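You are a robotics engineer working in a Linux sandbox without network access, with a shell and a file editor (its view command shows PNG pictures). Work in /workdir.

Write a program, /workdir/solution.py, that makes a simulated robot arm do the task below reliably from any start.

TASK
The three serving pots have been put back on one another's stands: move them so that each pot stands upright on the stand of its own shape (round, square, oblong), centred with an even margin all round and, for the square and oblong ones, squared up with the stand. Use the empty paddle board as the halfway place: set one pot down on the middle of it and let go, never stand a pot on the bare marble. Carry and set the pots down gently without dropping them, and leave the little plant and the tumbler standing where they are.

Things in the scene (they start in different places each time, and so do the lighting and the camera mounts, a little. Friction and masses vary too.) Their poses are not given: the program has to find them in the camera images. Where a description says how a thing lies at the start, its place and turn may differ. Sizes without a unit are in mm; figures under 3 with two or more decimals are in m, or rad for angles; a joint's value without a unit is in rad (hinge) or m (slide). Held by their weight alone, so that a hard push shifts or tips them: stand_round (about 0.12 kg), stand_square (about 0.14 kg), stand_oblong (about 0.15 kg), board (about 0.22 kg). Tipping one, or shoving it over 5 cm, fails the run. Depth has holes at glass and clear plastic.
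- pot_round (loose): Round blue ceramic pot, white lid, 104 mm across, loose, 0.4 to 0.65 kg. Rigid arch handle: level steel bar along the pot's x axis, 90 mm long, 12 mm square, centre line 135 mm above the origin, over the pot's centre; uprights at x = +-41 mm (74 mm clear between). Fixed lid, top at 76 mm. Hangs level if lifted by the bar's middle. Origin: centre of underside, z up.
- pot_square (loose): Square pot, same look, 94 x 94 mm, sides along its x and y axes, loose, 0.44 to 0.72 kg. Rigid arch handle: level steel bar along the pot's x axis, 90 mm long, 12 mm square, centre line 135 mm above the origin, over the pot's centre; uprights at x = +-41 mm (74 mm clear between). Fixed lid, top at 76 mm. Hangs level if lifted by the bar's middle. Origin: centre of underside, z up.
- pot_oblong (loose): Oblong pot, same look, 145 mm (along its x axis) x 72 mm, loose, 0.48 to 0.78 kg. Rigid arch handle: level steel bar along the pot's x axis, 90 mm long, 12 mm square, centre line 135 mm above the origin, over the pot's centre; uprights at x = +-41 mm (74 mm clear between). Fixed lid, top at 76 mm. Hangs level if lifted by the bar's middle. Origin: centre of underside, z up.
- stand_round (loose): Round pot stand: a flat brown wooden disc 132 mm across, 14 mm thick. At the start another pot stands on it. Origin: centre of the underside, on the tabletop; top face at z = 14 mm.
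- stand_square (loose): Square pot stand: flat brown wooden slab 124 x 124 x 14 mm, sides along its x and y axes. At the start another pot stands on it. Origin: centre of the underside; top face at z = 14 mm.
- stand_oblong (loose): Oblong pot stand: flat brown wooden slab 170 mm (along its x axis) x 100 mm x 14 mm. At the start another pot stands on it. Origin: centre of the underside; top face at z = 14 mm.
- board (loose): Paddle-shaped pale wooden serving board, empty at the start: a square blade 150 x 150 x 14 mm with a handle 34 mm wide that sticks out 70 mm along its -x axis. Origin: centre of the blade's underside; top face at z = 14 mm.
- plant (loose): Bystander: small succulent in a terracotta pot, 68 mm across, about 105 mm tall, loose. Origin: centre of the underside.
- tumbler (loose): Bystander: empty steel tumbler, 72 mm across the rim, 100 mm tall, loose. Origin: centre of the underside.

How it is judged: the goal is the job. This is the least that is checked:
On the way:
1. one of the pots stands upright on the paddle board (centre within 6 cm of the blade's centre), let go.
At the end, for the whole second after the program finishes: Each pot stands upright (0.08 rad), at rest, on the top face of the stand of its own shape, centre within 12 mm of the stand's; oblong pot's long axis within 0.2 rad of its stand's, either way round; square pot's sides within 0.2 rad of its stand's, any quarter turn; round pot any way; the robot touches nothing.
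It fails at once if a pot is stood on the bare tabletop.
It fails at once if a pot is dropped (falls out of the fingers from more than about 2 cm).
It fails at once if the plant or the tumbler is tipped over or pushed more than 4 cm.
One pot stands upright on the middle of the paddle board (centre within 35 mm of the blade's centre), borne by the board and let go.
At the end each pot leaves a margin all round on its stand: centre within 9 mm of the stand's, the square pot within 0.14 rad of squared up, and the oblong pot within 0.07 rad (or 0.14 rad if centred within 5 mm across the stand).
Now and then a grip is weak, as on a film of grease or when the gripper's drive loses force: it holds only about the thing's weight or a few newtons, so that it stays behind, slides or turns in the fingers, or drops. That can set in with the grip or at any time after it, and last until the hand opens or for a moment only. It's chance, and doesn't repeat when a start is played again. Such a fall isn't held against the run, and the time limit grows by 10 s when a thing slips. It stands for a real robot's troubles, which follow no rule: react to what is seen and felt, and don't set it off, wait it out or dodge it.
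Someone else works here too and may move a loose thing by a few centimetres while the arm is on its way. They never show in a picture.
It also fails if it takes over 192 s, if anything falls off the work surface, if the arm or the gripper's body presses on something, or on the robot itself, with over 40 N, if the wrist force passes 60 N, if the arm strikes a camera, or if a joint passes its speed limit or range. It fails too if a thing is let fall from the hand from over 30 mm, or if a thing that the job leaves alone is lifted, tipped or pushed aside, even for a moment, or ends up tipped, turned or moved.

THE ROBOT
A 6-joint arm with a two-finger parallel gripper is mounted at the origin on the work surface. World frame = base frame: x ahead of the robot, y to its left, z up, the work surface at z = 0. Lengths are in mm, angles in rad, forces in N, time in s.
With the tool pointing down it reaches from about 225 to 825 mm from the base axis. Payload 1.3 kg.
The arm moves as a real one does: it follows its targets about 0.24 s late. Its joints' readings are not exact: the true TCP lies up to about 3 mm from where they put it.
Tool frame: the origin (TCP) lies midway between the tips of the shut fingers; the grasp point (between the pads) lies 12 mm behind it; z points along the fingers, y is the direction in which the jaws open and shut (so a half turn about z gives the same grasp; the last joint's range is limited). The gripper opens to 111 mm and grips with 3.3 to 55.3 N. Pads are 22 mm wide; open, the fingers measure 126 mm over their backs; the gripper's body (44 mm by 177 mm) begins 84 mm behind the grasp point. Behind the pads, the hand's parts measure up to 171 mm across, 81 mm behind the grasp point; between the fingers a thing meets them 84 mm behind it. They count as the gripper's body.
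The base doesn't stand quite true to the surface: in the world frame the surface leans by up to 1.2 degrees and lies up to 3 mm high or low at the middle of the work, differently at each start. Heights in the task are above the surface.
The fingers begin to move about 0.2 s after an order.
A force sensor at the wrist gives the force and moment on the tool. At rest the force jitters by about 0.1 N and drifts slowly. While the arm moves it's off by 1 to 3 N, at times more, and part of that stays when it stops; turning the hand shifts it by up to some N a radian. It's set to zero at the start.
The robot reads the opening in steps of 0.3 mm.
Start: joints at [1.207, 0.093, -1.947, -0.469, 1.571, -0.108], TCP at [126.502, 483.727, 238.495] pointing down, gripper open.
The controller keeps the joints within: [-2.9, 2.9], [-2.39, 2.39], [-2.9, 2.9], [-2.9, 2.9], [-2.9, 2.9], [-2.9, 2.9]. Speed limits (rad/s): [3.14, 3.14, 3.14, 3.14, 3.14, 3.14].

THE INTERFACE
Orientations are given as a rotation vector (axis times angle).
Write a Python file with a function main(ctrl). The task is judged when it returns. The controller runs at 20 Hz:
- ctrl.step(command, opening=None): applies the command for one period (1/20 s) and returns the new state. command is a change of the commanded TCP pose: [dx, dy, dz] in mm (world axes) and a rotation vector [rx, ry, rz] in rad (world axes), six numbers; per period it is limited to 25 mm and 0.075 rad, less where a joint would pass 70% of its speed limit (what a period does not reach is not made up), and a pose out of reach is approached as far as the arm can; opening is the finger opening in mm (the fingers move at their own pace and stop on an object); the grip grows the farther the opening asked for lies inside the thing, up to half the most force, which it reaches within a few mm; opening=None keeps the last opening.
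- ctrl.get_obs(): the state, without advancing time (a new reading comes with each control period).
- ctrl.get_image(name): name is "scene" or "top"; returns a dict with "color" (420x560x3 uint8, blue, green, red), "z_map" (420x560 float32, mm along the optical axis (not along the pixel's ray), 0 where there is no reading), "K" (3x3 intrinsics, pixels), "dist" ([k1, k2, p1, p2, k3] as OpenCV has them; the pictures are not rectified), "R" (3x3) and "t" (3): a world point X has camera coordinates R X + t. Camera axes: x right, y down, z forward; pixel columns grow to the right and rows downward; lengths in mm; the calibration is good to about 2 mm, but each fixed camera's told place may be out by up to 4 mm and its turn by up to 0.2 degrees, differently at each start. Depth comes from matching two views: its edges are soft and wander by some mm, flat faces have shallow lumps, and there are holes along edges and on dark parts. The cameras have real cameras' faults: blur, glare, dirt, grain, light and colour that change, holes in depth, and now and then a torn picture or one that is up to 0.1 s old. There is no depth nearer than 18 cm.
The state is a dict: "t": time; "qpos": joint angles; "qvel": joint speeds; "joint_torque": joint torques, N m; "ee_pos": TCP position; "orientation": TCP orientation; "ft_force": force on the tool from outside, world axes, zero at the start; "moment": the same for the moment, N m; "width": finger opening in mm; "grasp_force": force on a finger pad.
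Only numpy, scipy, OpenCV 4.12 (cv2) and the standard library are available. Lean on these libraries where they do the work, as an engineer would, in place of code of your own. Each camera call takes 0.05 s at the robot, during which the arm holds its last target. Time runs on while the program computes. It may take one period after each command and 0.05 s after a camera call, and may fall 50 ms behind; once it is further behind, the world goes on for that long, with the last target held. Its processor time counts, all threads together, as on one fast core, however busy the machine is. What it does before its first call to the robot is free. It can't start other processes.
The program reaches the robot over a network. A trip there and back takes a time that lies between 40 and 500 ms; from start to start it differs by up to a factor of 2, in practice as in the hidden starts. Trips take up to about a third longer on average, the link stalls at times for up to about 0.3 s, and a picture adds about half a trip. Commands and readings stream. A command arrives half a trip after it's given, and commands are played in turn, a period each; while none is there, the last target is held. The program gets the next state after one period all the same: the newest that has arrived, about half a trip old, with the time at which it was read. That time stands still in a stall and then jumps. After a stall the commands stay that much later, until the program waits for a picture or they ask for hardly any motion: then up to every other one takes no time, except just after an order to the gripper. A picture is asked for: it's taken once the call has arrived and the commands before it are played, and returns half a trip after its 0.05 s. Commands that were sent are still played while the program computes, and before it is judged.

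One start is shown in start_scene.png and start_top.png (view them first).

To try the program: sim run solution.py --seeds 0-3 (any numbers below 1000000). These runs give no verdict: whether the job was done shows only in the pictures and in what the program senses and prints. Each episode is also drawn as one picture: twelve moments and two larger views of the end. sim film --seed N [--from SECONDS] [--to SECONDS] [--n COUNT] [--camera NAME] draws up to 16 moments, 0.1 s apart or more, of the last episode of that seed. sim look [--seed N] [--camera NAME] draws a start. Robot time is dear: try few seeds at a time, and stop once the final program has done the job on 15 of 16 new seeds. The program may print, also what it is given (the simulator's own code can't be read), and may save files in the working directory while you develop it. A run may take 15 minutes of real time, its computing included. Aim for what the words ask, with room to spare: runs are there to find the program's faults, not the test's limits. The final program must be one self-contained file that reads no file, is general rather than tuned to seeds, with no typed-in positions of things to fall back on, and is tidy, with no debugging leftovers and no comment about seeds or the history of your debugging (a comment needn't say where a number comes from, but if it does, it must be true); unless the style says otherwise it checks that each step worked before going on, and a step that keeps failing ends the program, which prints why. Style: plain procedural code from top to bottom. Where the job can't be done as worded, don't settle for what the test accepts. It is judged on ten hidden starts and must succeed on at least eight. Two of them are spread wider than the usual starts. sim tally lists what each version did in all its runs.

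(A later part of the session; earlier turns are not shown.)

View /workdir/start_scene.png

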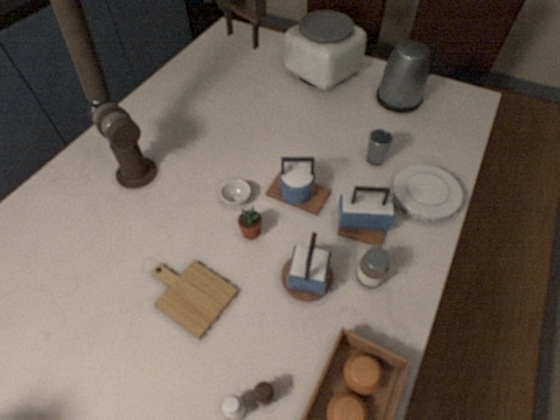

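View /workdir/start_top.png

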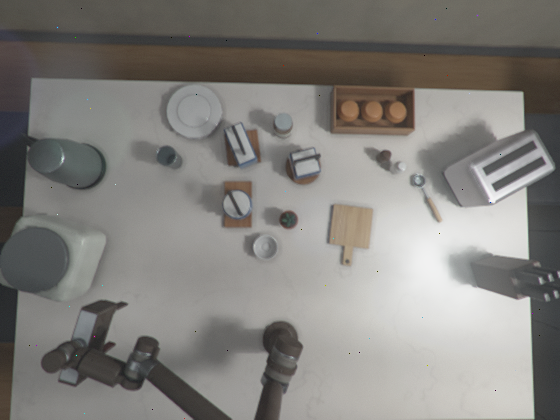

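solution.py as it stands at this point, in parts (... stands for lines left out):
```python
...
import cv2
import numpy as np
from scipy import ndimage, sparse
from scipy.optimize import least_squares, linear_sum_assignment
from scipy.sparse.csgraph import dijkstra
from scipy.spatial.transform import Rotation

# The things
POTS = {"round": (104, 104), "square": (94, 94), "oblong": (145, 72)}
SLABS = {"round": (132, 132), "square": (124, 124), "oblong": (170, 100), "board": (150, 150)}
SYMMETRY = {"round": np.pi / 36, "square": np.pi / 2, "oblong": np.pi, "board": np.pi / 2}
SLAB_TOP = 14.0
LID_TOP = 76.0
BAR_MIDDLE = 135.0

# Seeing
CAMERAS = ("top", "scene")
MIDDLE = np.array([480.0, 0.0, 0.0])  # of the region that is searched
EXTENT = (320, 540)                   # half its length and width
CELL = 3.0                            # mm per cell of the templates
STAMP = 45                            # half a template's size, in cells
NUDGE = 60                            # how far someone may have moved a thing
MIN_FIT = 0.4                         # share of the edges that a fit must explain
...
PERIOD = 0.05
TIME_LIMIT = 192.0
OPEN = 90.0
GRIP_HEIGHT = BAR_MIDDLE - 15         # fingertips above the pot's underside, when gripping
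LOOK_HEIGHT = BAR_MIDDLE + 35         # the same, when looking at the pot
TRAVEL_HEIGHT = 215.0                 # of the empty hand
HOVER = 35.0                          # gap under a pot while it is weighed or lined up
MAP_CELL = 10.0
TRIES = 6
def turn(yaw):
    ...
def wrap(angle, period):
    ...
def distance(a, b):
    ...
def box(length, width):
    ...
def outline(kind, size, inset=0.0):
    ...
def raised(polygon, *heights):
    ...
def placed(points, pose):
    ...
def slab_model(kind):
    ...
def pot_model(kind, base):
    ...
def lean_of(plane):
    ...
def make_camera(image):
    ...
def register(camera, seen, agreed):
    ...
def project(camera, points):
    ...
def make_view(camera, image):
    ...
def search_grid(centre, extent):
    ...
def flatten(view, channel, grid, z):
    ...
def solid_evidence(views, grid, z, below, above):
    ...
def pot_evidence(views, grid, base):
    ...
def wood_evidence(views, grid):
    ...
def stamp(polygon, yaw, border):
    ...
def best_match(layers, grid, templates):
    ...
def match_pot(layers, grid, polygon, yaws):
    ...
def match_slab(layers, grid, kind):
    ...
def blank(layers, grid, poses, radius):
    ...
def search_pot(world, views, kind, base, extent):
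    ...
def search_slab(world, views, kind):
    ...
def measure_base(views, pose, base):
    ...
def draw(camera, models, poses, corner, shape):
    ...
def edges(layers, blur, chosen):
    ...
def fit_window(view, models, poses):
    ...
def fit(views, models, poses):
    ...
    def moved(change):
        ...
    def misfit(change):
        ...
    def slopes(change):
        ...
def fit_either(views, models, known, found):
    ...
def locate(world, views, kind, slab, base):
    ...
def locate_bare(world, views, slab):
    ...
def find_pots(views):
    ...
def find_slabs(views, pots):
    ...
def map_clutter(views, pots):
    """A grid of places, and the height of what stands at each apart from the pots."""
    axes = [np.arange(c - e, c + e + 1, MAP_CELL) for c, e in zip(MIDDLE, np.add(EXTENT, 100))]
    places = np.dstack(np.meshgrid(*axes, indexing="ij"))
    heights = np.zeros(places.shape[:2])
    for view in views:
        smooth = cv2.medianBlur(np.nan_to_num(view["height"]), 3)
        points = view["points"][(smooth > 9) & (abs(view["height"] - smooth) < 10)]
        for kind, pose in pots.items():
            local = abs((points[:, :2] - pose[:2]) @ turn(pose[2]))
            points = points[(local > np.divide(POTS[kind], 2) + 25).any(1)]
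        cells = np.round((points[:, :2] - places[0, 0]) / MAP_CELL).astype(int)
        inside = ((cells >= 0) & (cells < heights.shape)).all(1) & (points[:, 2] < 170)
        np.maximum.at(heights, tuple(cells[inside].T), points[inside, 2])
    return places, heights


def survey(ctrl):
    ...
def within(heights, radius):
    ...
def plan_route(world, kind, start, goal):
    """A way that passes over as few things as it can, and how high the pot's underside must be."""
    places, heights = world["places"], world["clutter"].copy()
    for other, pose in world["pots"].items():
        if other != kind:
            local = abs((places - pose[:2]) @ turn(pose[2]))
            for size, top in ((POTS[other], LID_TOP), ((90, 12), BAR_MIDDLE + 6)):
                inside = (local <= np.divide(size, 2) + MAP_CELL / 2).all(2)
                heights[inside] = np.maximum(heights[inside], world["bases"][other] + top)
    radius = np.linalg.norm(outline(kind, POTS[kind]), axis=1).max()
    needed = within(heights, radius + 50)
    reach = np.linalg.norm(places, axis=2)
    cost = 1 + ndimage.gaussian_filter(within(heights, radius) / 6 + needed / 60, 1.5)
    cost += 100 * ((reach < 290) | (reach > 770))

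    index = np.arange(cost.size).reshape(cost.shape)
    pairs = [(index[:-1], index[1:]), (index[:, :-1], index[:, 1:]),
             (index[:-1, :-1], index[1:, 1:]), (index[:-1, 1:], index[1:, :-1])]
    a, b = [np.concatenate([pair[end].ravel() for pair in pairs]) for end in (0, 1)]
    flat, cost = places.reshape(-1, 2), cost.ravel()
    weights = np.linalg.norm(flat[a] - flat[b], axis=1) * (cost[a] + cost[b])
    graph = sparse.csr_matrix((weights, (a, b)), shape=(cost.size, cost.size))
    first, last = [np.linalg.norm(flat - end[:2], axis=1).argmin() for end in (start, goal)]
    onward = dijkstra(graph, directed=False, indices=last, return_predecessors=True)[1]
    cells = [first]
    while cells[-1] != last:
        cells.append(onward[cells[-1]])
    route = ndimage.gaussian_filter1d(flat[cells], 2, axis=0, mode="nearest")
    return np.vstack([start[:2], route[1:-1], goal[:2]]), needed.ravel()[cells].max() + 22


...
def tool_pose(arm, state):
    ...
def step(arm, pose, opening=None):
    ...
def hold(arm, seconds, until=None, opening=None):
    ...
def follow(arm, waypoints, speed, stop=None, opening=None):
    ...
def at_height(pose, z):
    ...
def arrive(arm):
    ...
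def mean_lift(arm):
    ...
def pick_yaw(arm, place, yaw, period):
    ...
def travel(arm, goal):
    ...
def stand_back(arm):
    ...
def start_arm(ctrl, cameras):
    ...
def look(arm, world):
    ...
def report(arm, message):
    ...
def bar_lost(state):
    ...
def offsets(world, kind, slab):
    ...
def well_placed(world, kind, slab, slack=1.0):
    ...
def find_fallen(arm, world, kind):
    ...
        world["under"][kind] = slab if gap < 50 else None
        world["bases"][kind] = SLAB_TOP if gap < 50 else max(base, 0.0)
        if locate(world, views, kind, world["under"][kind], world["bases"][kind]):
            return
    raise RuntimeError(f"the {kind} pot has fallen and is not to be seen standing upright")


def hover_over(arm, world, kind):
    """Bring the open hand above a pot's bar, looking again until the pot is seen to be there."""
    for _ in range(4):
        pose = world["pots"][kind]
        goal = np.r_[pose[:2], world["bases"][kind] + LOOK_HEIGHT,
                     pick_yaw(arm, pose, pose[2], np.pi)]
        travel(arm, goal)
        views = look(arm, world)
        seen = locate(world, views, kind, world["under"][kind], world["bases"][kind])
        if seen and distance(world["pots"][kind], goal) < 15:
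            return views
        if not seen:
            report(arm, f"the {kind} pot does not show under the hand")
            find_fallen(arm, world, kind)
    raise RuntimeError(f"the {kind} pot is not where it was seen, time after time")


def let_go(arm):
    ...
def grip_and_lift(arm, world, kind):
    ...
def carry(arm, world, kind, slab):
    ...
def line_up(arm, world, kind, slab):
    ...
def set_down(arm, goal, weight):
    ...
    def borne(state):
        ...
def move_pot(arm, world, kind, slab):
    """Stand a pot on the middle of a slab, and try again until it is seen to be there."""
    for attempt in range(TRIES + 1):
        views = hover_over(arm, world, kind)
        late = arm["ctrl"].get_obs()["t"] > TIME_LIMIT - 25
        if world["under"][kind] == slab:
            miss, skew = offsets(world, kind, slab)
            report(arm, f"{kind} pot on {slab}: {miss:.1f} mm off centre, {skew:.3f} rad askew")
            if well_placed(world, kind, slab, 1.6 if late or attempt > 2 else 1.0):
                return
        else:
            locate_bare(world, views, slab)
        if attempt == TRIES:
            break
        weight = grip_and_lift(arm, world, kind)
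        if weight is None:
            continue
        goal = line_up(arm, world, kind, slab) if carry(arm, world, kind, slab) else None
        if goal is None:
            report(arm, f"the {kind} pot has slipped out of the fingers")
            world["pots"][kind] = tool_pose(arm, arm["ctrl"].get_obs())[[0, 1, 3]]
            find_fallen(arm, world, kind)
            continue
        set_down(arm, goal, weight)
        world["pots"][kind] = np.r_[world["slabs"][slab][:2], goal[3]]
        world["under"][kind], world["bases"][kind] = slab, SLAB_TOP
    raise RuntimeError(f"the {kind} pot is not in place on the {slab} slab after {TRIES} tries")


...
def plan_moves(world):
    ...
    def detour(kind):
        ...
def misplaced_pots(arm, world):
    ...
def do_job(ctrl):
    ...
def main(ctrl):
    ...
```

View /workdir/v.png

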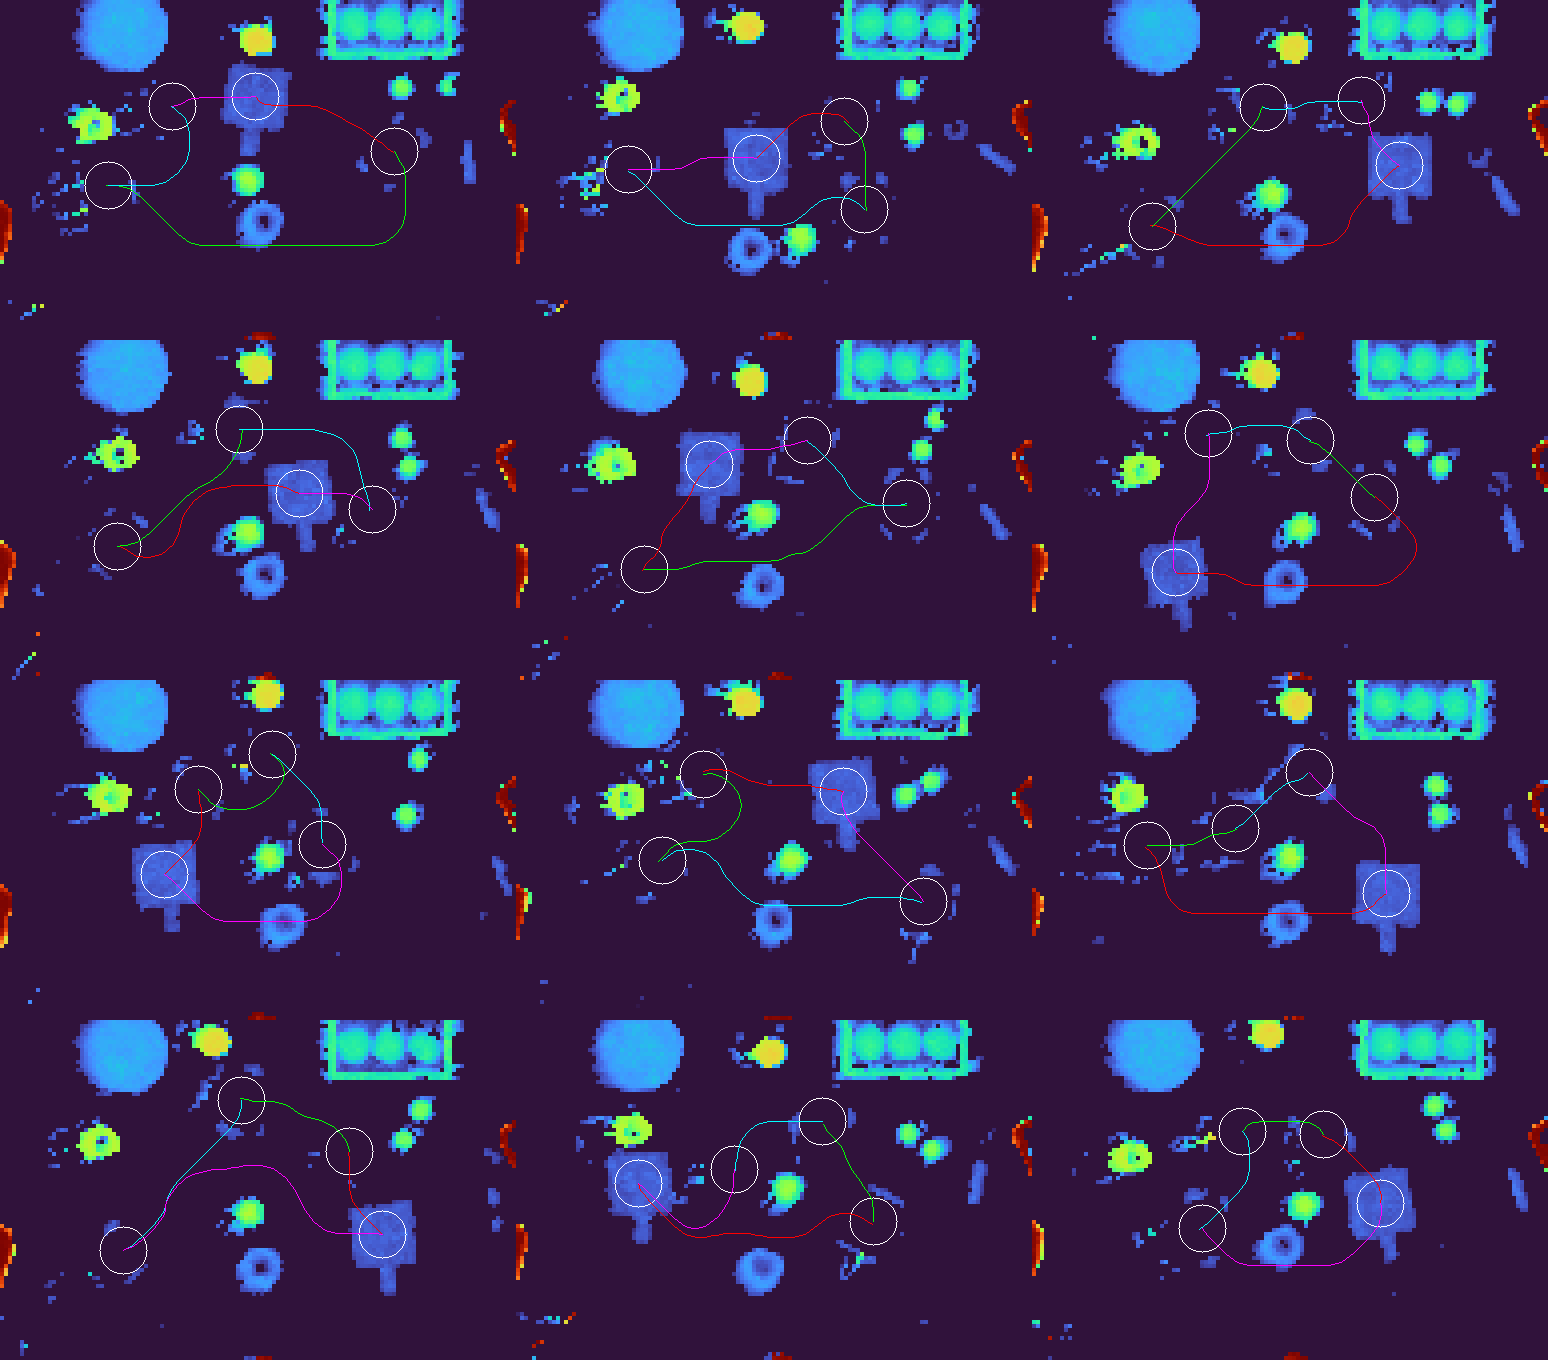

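```bash
cd /workdir; python3 - <<'E'
s=open('solution.py').read()
s=s.replace("""points[inside, 2])
    return places, heights
""","""points[inside, 2])
    # Depth rounds off leaves and rims, so whatever stands tall is taken to be at least plant high.
    return places, np.where(heights > 55, np.maximum(heights + 10, PLANT_TOP), heights)
""").replace("BAR_MIDDLE = 135.0\n","BAR_MIDDLE = 135.0\nPLANT_TOP = 105.0\n")
s=s.replace("""    cost = 1 + ndimage.gaussian_filter(within(heights, radius) / 6 + needed / 60, 1.5)
""","""    beneath = within(np.minimum(heights, 50), radius) + within(heights, radius / 2)
    cost = 1 + ndimage.gaussian_filter(beneath / 6 + needed / 60, 1.5)
""")
open('solution.py','w').write(s)
E
cat > dev_tail.py <<'E'

import pickle, os
_main=main
_fit=fit
_LOG=[];_SH=[];_EV=[]
def _wrap(name):
    f=globals()[name]
    def g(*a,**k):
        _EV.append((len(_LOG),len(_SH),name,'in',[x for x in a if isinstance(x,(str,float,np.ndarray))]))
        r=f(*a,**k)
        w=[x for x in a if isinstance(x,dict) and 'pots' in x]
        _EV.append((len(_LOG),len(_SH),name,'out',r if name not in('survey','hover_over') else None,{k:dict(w[0][k]) for k in('pots','slabs')} if w else None))
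        if name=='survey':_EV.append((0,0,'world',r))
        return r
    globals()[name]=g
for _n in 'survey hover_over grip_and_lift carry line_up set_down find_fallen locate locate_bare measure_base let_go'.split():_wrap(_n)
def fit(*a):
    r=_fit(*a);_EV.append((len(_LOG),len(_SH),'fit','out',r));return r
class _C:
    def __init__(s,c):s.c=c
    def step(s,d,op=None):
        o=s.c.step(d,op);_LOG.append((np.array(d),op,o));return o
    def get_obs(s):return s.c.get_obs()
    def get_image(s,n):
        i=s.c.get_image(n);_SH.append((n,s.c.get_obs(),i));return i
def main(ctrl):
    try:_main(_C(ctrl))
    finally:
        f='data/r%d.pkl'%int(abs(_SH[0][2]['t'][0])*1000);print(f)
        pickle.dump((_LOG,_SH,_EV),open(f,'wb'))
E
cat solution.py dev_tail.py > dev.py; time sim run dev.py --seeds 1-3
```

```text
seed 1: ran (88.46 s, 5.12 s of it while the program computed)
  peaks (forces smoothed over 0.04 s; joint_speed as a share of its limit): {'wrist_N': 7.71, 'joint_speed': 0.45}
  printed:
      24.7 s  square pot on board: 1.0 mm off centre, 0.009 rad askew
      44.5 s  round pot on round: 2.7 mm off centre, 0.000 rad askew
      63.6 s  oblong pot on oblong: 1.7 mm off centre, 0.001 rad askew
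      83.5 s  square pot on square: 2.7 mm off centre, 0.002 rad askew
      86.6 s  check of the round pot: 2.1 mm off centre, 0.000 rad askew
      86.8 s  check of the square pot: 2.3 mm off centre, 0.002 rad askew
      87.0 s  check of the oblong pot: 2.3 mm off centre, 0.009 rad askew
      87.0 s  done: each pot stands on its own stand
    data/r33181.pkl
seed 2: ran (104.5 s, 6.49 s of it while the program computed)
  peaks (forces smoothed over 0.04 s; joint_speed as a share of its limit): {'wrist_N': 8.46, 'joint_speed': 0.43}; upsets: ['board was moved 19 mm at 19.3 s']
  printed:
      31.2 s  round pot on board: 2.5 mm off centre, 0.000 rad askew
      39.1 s  the oblong pot stayed behind
      51.9 s  the oblong pot hangs 8 mm low in the fingers
      59.2 s  oblong pot on oblong: 1.5 mm off centre, 0.008 rad askew
      79.1 s  square pot on square: 1.9 mm off centre, 0.002 rad askew
      99.8 s  round pot on round: 3.3 mm off centre, 0.000 rad askew
     102.7 s  check of the round pot: 1.5 mm off centre, 0.000 rad askew
     102.9 s  check of the square pot: 2.2 mm off centre, 0.006 rad askew
     103.0 s  check of the oblong pot: 1.5 mm off centre, 0.008 rad askew
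     103.0 s  done: each pot stands on its own stand
    data/r3733.pkl
seed 3: ran (93.1 s, 6.11 s of it while the program computed)
  peaks (forces smoothed over 0.04 s; joint_speed as a share of its limit): {'wrist_N': 7.9, 'joint_speed': 0.31}; upsets: ['board was moved 25 mm at 5.9 s']
  printed:
      27.6 s  round pot on board: 2.3 mm off centre, 0.000 rad askew
      47.2 s  oblong pot on oblong: 0.7 mm off centre, 0.000 rad askew
      67.2 s  square pot on square: 2.0 mm off centre, 0.002 rad askew
      88.0 s  round pot on round: 2.3 mm off centre, 0.000 rad askew
      91.3 s  check of the round pot: 1.6 mm off centre, 0.000 rad askew
      91.5 s  check of the square pot: 1.8 mm off centre, 0.001 rad askew
      91.5 s  check of the oblong pot: 1.6 mm off centre, 0.002 rad askew
      91.5 s  done: each pot stands on its own stand
    data/r26727.pkl
seed 1 drawn, picture: /workdir/pics/film_18_1.png
seed 2 drawn, picture: /workdir/pics/film_18_2.png
seed 3 drawn, picture: /workdir/pics/film_18_3.png
3 run

real	1m52.124s
user	0m0.029s
sys	0m0.015s
```

View /workdir/pics/film_18_2.png

```bash
cd /workdir; cat > ev.py <<'E'
import pickle,sys,numpy as np
np.set_printoptions(suppress=True,linewidth=220,precision=2)
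L,SH,EV=pickle.load(open(sys.argv[1],'rb'))
t=lambda i:L[min(i,len(L)-1)][2]['t']
if len(sys.argv)>2:
    last=-1
    for i,(d,op,o) in enumerate(L):
        if float(sys.argv[2])<=o['t']<=float(sys.argv[3]) and i%int(sys.argv[4])==0:print(i,'%.2f'%o['t'],d[:3],op,o['ee_pos'].round(1),o['ft_force'].round(1),o['moment'],round(o['width'],1),round(o['grasp_force'],1))
else:
  on=False
  for e in EV:
    if e[2]=='world':on=True;continue
    if not on:continue
    if e[2]=='fit':print('        fit %.2f'%e[4][0],e[4][1].ravel())
    elif e[2]=='measure_base':
        if e[3]=='in':b=e[4][1]
        else:print('        base',round(b,1),round(float(e[4]),1))
    elif e[3]=='in':print('%.1f'%t(e[0]),e[1],e[2],*e[4])
    elif e[2] in('grip_and_lift','line_up'):print('   ->',e[4])
E
python3 ev.py data/r3733.pkl; python3 ev.py data/r3733.pkl 36 59 5
```

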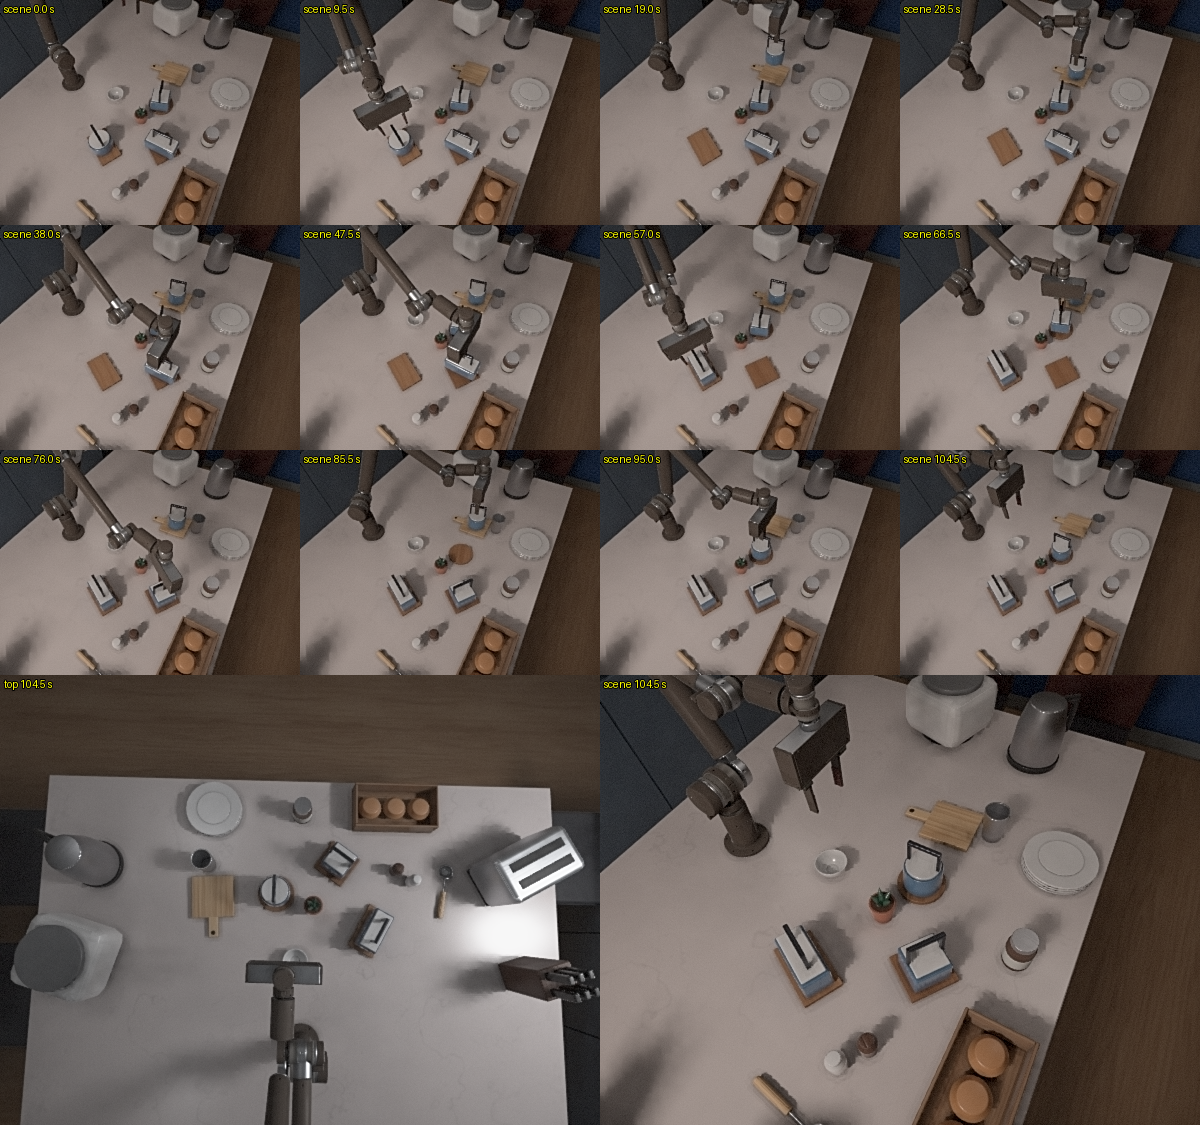

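```text
5.3 2 hover_over round
10.1 4 locate round oblong 14.0
        fit 0.65 [ 395.69 -245.81    2.66  393.23 -248.16    2.67]
        fit 0.64 [ 395.71 -245.31    2.66  393.47 -248.27    2.67]
10.1 4 locate_bare board
        fit 0.76 [494.97 337.43   0.06]
10.1 4 grip_and_lift round
   -> 6.013354808878183
14.4 4 carry round board
19.0 4 line_up round board
        base 49.1 51.4
20.8 6 locate round board 49.090661487195945
        fit 0.75 [511.33 328.58   0.06 495.27 342.19   0.14]
        fit 0.76 [510.68 328.92   0.07 495.72 341.87   0.13]
        base 49.0 50.7
23.3 8 locate round board 48.993048863282155
        fit 0.69 [511.05 328.85   0.06 508.44 329.87   0.18]
        fit 0.69 [511.23 328.89   0.06 508.61 329.76   0.2 ]
   -> [510.46 326.88 134.     0.15]
23.3 8 set_down [510.46 326.88 134.     0.15] 6.013354808878183
27.4 8 let_go
28.9 8 hover_over round
31.2 10 locate round board 14.0
        fit 0.76 [511.26 328.83   0.05 513.31 330.26   0.14]
31.2 10 hover_over oblong
35.0 12 locate oblong square 14.0
        fit 0.62 [ 648.47 -123.12    0.95  641.9  -124.87   -0.01]
35.0 12 locate_bare oblong
        fit 0.77 [ 395.97 -244.24    2.65]
35.0 12 grip_and_lift oblong
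39.1 12 let_go
   -> None
40.8 12 hover_over oblong
43.3 14 locate oblong square 14.0
        fit 0.63 [ 644.99 -121.28    0.95  639.67 -118.95   -0.  ]
        fit 0.62 [ 644.79 -120.92    0.95  639.9  -118.6    -0.  ]
43.3 14 locate_bare oblong
        fit 0.76 [ 396.1  -244.08    2.65]
43.3 14 grip_and_lift oblong
   -> 6.940119343695424
47.8 14 carry oblong oblong
50.6 14 line_up oblong oblong
        base 49.1 40.6
52.2 16 locate oblong oblong
        fit 0.68 [ 395.23 -245.26    2.66  397.21 -240.04   -0.49]
   -> [ 395.31 -247.86  142.49   -0.48]
52.2 16 set_down [ 395.31 -247.86  142.49   -0.48] 6.940119343695424
55.7 16 let_go
57.2 16 hover_over oblong
59.3 18 locate oblong oblong 14.0
        fit 0.70 [ 395.5  -245.95    2.66  396.87 -246.64   -0.49]
59.3 18 hover_over square
62.7 20 locate square round 14.0
        fit 0.74 [526.67  99.79   0.15 525.91  96.17   1.88]
62.7 20 locate_bare square
        fit 0.76 [ 642.37 -119.18    0.94]
62.7 20 grip_and_lift square
   -> 6.332962719207593
67.0 20 carry square square
69.8 20 line_up square square
        base 49.1 50.1
71.5 22 locate square square 49.092624819406154
        fit 0.77 [ 641.83 -118.96    0.95  644.13 -117.46   -2.2 ]
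        fit 0.76 [ 641.88 -119.01    0.95  644.75 -117.97    0.93]
   -> [ 640.05 -120.81  134.     -2.19]
71.5 22 set_down [ 640.05 -120.81  134.     -2.19] 6.332962719207593
75.5 22 let_go
77.0 22 hover_over square
79.2 24 locate square square 14.0
        fit 0.77 [ 641.72 -119.58    0.95  643.38 -120.58   -2.19]
79.2 24 hover_over round
83.6 26 locate round board 14.0
        fit 0.79 [511.3  328.86   0.05 513.55 330.     0.14]
83.6 26 locate_bare round
        fit 0.77 [526.41 100.64   0.16]
        fit 0.77 [526.38 100.73  -0.01]
83.6 26 grip_and_lift round
   -> 5.9696311578023
88.1 26 carry round round
91.1 26 line_up round round
        base 49.1 49.4
92.6 28 locate round round 49.08513414502568
        fit 0.73 [526.08 100.73   0.13 525.51 102.59   0.02]
        fit 0.72 [526.13 100.61   0.05 526.18 101.59   0.02]
   -> [526.98  98.67 134.    -0.01]
92.6 28 set_down [526.98  98.67 134.    -0.01] 5.9696311578023
96.3 28 let_go
97.8 28 hover_over round
99.8 30 locate round round 14.0
        fit 0.78 [525.87  99.71   0.11 527.91 101.69   0.01]
        fit 0.78 [525.83  99.42  -0.05 528.29 101.63   3.14]
101.7 32 locate round round 14.0
        fit 0.76 [527.17 100.2   -0.06 528.35 101.07   3.13]
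101.7 32 locate square square 14.0
        fit 0.72 [ 641.76 -119.66    0.95  643.41 -121.09   -2.2 ]
101.7 32 locate oblong oblong 14.0
        fit 0.68 [ 395.5  -245.95    2.66  396.87 -246.64   -0.49]
550 36.18 [ 0.    0.01 -0.75] None [ 641.1 -127.5  156. ] [-0.5  0.1 -0.5] [-0.04  0.02 -0.01] 89.9 0.0
555 36.45 [0. 0. 0.] 0.0 [ 641.  -127.4  141.1] [-0.6 -0.6 -0.8] [-0.03  0.02 -0.01] 89.9 0.0
560 36.70 [0. 0. 0.] 0.0 [ 641.1 -127.4  134.1] [-0.4 -0.3 -0.2] [-0.04  0.02 -0.  ] 89.9 0.0
565 36.96 [0. 0. 0.] 0.0 [ 641.1 -127.5  132.9] [-0.3 -0.3 -0.4] [-0.04  0.02  0.  ] 73.9 0.0
570 37.17 [0. 0. 0.] 0.0 [ 641.1 -127.5  132.7] [-0.5 -0.3 -0.5] [-0.03  0.02  0.  ] 39.9 0.0
575 37.44 [0. 0. 0.] None [ 641.  -128.   132.6] [-0.7 -0.4 -0.5] [-0.09  0.06 -0.  ] 11.9 27.6
580 37.59 [-0.   -0.01  0.41] None [ 641.  -128.   132.6] [-0.3 -0.7 -0.6] [-0.16  0.01 -0.  ] 11.9 27.6
585 37.94 [-0.01 -0.04  2.59] None [ 641.  -128.   132.6] [-0.6 -0.6 -0.4] [-0.13  0.03 -0.01] 11.9 27.6
590 38.17 [-0.02 -0.05  2.92] None [ 641.  -128.   132.6] [-0.6 -0.9 -0.7] [-0.17  0.02  0.  ] 11.9 27.6
595 38.41 [-0.01 -0.02  1.09] None [ 640.1 -127.5  132.6] [ 1.2 -1.4  1.3] [-0.26 -0.36 -0.01] 11.9 27.7
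600 38.70 [0. 0. 0.] None [ 637.  -123.5  142. ] [-1.2  0.1 -7.1] [-0.03  0.04 -0.01] 11.9 27.6
605 38.95 [0. 0. 0.] None [ 643.2 -126.6  167.3] [-0.4 -0.9 -0.5] [-0.06  0.03  0.  ] 0.3 0.0
610 39.21 [0. 0. 0.] 90.0 [ 641.8 -125.3  167.8] [-0.7 -0.3 -0.4] [-0.04  0.02 -0.01] 0.3 0.0
615 39.46 [0. 0. 0.] 90.0 [ 641.  -127.3  167.5] [-0.3 -0.4 -0.8] [-0.03  0.02 -0.  ] 0.3 0.0
620 39.72 [0. 0. 0.] 90.0 [ 640.9 -127.6  167.5] [-0.4 -0.5 -0.8] [-0.03  0.02 -0.01] 17.8 0.0
625 39.96 [-0.   -0.    0.08] None [ 640.9 -127.6  167.5] [-0.6 -0.4 -0.3] [-0.03  0.02 -0.01] 55.8 0.0
630 40.22 [-0.02 -0.07  4.37] None [ 640.9 -127.6  167.5] [-0.6 -0.2 -0.6] [-0.03  0.01 -0.01] 88.9 0.0
635 40.46 [-0.03 -0.08  5.15] None [ 640.9 -127.6  168.3] [-0.5 -0.  -0.9] [-0.03  0.02 -0.  ] 89.9 0.0
640 40.70 [-0.   -0.    0.29] None [ 640.8 -127.6  179.8] [-0.5 -0.1 -0.8] [-0.03  0.02 -0.01] 89.9 0.0
645 40.93 [ 0.01  0.03 -2.08] 90.0 [ 641.4 -128.1  204.5] [-0.1 -0.  -0.6] [-0.03  0.02  0.  ] 89.9 0.0
650 41.21 [ 0.03  0.08 -4.96] 90.0 [ 640.7 -128.4  215.8] [-0.6 -0.5 -0.4] [-0.04  0.02 -0.01] 89.9 0.0
655 41.43 [ 0.    0.   -0.02] 90.0 [ 642.9 -129.1  217.4] [-0.1 -0.4  0.2] [-0.03  0.01 -0.  ] 89.9 0.0
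660 41.72 [0. 0. 0.] None [ 641.1 -128.5  191.5] [-0.7 -0.1 -0.6] [-0.03  0.02 -0.01] 89.9 0.0
665 41.94 [0. 0. 0.] None [ 641.  -128.5  184.4] [-0.5 -0.2 -0.6] [-0.03  0.02 -0.01] 89.9 0.0
670 43.50 [-0.22  0.6  -0.14] None [ 641.  -127.5  182.6] [-0.4 -0.2 -0.5] [-0.03  0.01 -0.  ] 89.9 0.0
675 43.71 [-0.23  0.67 -2.16] None [ 641.  -127.5  182.6] [-0.5 -0.3 -0.5] [-0.03  0.01 -0.  ] 89.9 0.0
680 44.00 [ 0.02  0.05 -3.  ] None [ 640.2 -125.7  180.8] [-0.4 -0.8 -0.6] [-0.03  0.01 -0.01] 89.9 0.0
685 44.23 [ 0.02  0.05 -2.99] None [ 639.4 -123.3  178.3] [-0.5 -0.4 -0.9] [-0.04  0.02 -0.01] 89.9 0.0
690 44.49 [ 0.01  0.03 -1.64] None [ 638.9 -121.8  169.1] [-0.2 -0.3 -0.5] [-0.03  0.02  0.  ] 89.9 0.0
695 44.75 [ 0.    0.   -0.03] None [ 638.8 -121.3  153.8] [-0.4  0.  -0.3] [-0.03  0.02 -0.01] 89.9 0.0
700 45.00 [0. 0. 0.] 0.0 [ 638.8 -121.1  140.1] [-0.5 -0.5 -1. ] [-0.04  0.02 -0.  ] 89.9 0.0
705 45.26 [0. 0. 0.] 0.0 [ 639.  -121.   133.8] [-0.8 -0.5 -0.4] [-0.03  0.02 -0.  ] 89.9 0.0
710 45.49 [0. 0. 0.] 0.0 [ 639. -121.  133.] [-0.3 -0.1 -0.6] [-0.03  0.02 -0.01] 64.9 0.0
715 45.73 [0. 0. 0.] 0.0 [ 639.  -121.   132.8] [-0.4 -0.3 -0.8] [-0.03  0.02 -0.  ] 28.1 0.0
720 46.00 [0. 0. 0.] None [ 638.9 -121.6  132.7] [-0.4 -0.5 -0.4] [-0.09  0.02 -0.  ] 11.9 27.6
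725 46.25 [-0.   -0.01  0.78] None [ 638.9 -121.6  132.7] [-0.4 -0.6 -0.5] [-0.12  0.    0.01] 11.9 27.6
730 46.48 [-0.02 -0.04  2.84] None [ 638.9 -121.6  132.7] [-0.4 -0.5 -0.8] [-0.13 -0.    0.  ] 11.9 27.6
735 46.74 [-0.01 -0.04  2.76] None [ 638.4 -121.4  132.7] [ 0.6 -0.9  0.5] [-0.18 -0.29 -0.01] 11.9 27.6
740 46.98 [-0.   -0.01  0.66] None [ 633.3 -119.3  134.1] [-0.2 -0.1 -7.2] [-0.05 -0.04 -0.  ] 11.9 27.6
745 47.23 [0. 0. 0.] None [ 637.9 -120.7  155.9] [-0.1 -0.2 -6.9] [-0.08 -0.11 -0.01] 11.9 27.7
750 47.50 [0. 0. 0.] None [ 638.2 -120.7  165.2] [-0.7 -0.  -7. ] [-0.04  0.02 -0.  ] 11.9 27.7
755 47.74 [0. 0. 0.] None [ 638.6 -120.9  167.1] [-0.5 -0.3 -7.5] [-0.04  0.02 -0.01] 11.9 27.6
760 47.98 [-0.01 -0.02  1.36] None [ 639.1 -121.1  168.3] [-2.3  0.1 -7. ] [-0.01  0.09 -0.  ] 11.9 27.7
765 48.26 [-0.06 -0.15  8.61] None [ 638.7 -120.9  167.6] [-0.7  0.  -8.3] [-0.05  0.07  0.  ] 11.9 27.6
770 48.50 [-3.57 -2.86  5.44] None [ 637.8 -120.8  171.9] [-0.3  0.1 -8.3] [-0.04  0.06 -0.01] 11.9 27.6
775 48.72 [-7.98 -5.84 -0.04] None [ 638.7 -121.7  198.5] [ 0.2  0.7 -7.4] [-0.04 -0.04 -0.01] 11.9 27.6
780 48.98 [-9.24 -3.25 -0.1 ] None [ 629.8 -127.5  236.3] [-1.   1.8 -7.8] [ 0.28 -0.01 -0.01] 11.9 27.7
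785 49.21 [-9.93 -0.76 -0.06] None [ 600.4 -155.3  247.4] [-1.   0.2 -6.8] [-0.02  0.06 -0.  ] 11.9 27.6
790 49.49 [-8.92 -3.86 -0.11] None [ 550.7 -180.9  248. ] [ 0.1 -1.  -7.6] [-0.12 -0.01 -0.01] 11.9 27.6
795 49.75 [-7.03 -6.46 -0.56] None [ 500.7 -189.1  248.1] [-0.2  0.1 -6.8] [-0.02  0.02 -0.01] 11.9 27.6
800 49.98 [-2.09 -2.02 -7.04] None [ 460.8 -197.7  248.1] [-0.5  0.7 -6.8] [ 0.2  -0.03 -0.01] 11.9 27.7
805 50.23 [ 0.04  0.12 -7.46] None [ 420.3 -227.9  246. ] [-0.6 -1.  -6.4] [-0.14  0.14 -0.  ] 11.9 27.6
810 50.50 [ 0.    0.01 -0.57] None [ 396.5 -250.2  223.6] [-1.1 -0.6 -7.3] [-0.17  0.03 -0.01] 11.9 27.6
815 50.72 [0. 0. 0.] None [ 394.9 -249.5  191. ] [-0.3 -0.  -8. ] [0.01 0.07 0.  ] 11.9 27.6
820 51.01 [0. 0. 0.] None [ 396.2 -246.7  170.4] [-0.7 -0.2 -7.6] [-0.02  0.02 -0.01] 11.9 27.6
825 52.25 [0. 0. 0.] None [ 395.5 -246.3  164.4] [-0.4  0.1 -7.2] [-0.03 -0.   -0.  ] 11.9 27.6
830 52.50 [-0.05 -0.25 -0.06] None [ 395.4 -246.4  164.4] [-0.6 -0.1 -7.1] [-0.04  0.   -0.  ] 11.9 27.6
835 52.76 [-0.1  -0.5  -1.42] None [ 395.  -246.9  164.4] [-0.5 -0.1 -7.4] [-0.03  0.   -0.01] 11.9 27.6
840 52.98 [ 0.01  0.03 -2.1 ] None [ 395.3 -247.3  164. ] [-0.1 -0.2 -7.3] [-0.06 -0.03 -0.  ] 11.9 27.6
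845 53.23 [ 0.    0.01 -0.54] None [ 394.1 -250.3  159.1] [-0.8 -0.  -7. ] [-0.08  0.03 -0.01] 11.9 27.6
850 53.49 [ 0.    0.   -0.25] None [ 394.6 -250.   150. ] [-0.4 -0.2 -7.4] [-0.04 -0.   -0.  ] 11.9 27.6
855 53.75 [ 0.    0.   -0.25] None [ 394.3 -250.5  144.9] [-0.4 -0.4 -7. ] [-0.07  0.03 -0.  ] 11.9 27.6
860 54.01 [ 0.    0.   -0.25] None [ 394.4 -250.4  143.3] [-0.3 -0.  -7.1] [-0.07  0.03 -0.  ] 11.9 27.6
865 54.24 [ 0.    0.   -0.25] None [ 394.5 -250.2  142.1] [-0.6 -0.2 -7.2] [-0.05  0.02 -0.01] 11.9 27.6
870 54.46 [ 0.    0.   -0.25] None [ 394.5 -250.2  141. ] [-0.5  0.2 -7.4] [-0.05  0.01 -0.  ] 11.9 27.6
875 54.75 [ 0.    0.   -0.25] None [ 394.5 -250.2  139.6] [-0.7 -0.1 -7.2] [-0.05  0.02 -0.01] 11.9 27.6
880 55.02 [ 0.    0.   -0.25] None [ 394.6 -250.3  138.5] [-0.7  0.1 -6.6] [-0.01  0.06 -0.01] 11.9 27.6
885 55.25 [ 0.    0.   -0.25] None [ 395.2 -250.7  138.3] [-0.8  0.5 -3.8] [ 0.07  0.18 -0.01] 11.9 27.7
890 55.52 [0. 0. 0.] None [ 395.9 -251.4  138.2] [-1.7  1.2  1.8] [ 0.25  0.44 -0.04] 11.9 27.7
895 55.74 [0. 0. 0.] 90.0 [ 396.5 -252.   138.1] [-2.7  1.6  6.5] [ 0.36  0.61 -0.01] 11.9 27.7
900 55.86 [0. 0. 0.] 90.0 [ 396.5 -252.   138.1] [-2.4  1.3  6.7] [ 0.33  0.57 -0.01] 11.9 27.7
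905 56.26 [0. 0. 0.] 90.0 [ 393.9 -249.5  134.9] [-0.6  0.4 -2. ] [ 0.    0.05 -0.  ] 39.3 0.0
910 56.49 [-0.01 -0.03  1.96] None [ 394.3 -249.9  135.6] [-0.1  0.  -0.4] [-0.05 -0.   -0.  ] 76.4 0.0
915 56.77 [-0.03 -0.1   6.5 ] None [ 394.1 -249.7  136.2] [-0.4  0.1 -0.6] [-0.03  0.01 -0.01] 89.9 0.0
920 56.99 [-0.01 -0.03  1.65] None [ 392.6 -248.5  139.8] [-0.7 -0.2 -1.2] [-0.03  0.02 -0.01] 89.9 0.0
925 57.26 [-0.    0.03 -0.09] 90.0 [ 394.1 -249.9  165.4] [-0.8 -0.5 -0.4] [-0.03  0.02 -0.  ] 89.9 0.0
930 57.45 [-0.01  0.45 -1.32] 90.0 [ 394.4 -250.1  180.8] [-0.8  0.3 -0.4] [-0.03  0.01 -0.  ] 89.9 0.0
935 57.77 [-0.    0.03 -0.09] 90.0 [ 394.3 -250.   185.7] [-0.7 -0.4 -0.7] [-0.03  0.01 -0.01] 89.9 0.0
940 58.02 [0. 0. 0.] None [ 395.9 -251.4  187.1] [-0.7 -0.4 -0. ] [-0.04  0.02 -0.01] 89.9 0.0
945 58.23 [0. 0. 0.] None [ 394.2 -250.   182.7] [-0.5 -0.1 -0.7] [-0.03  0.02  0.  ] 89.9 0.0
```

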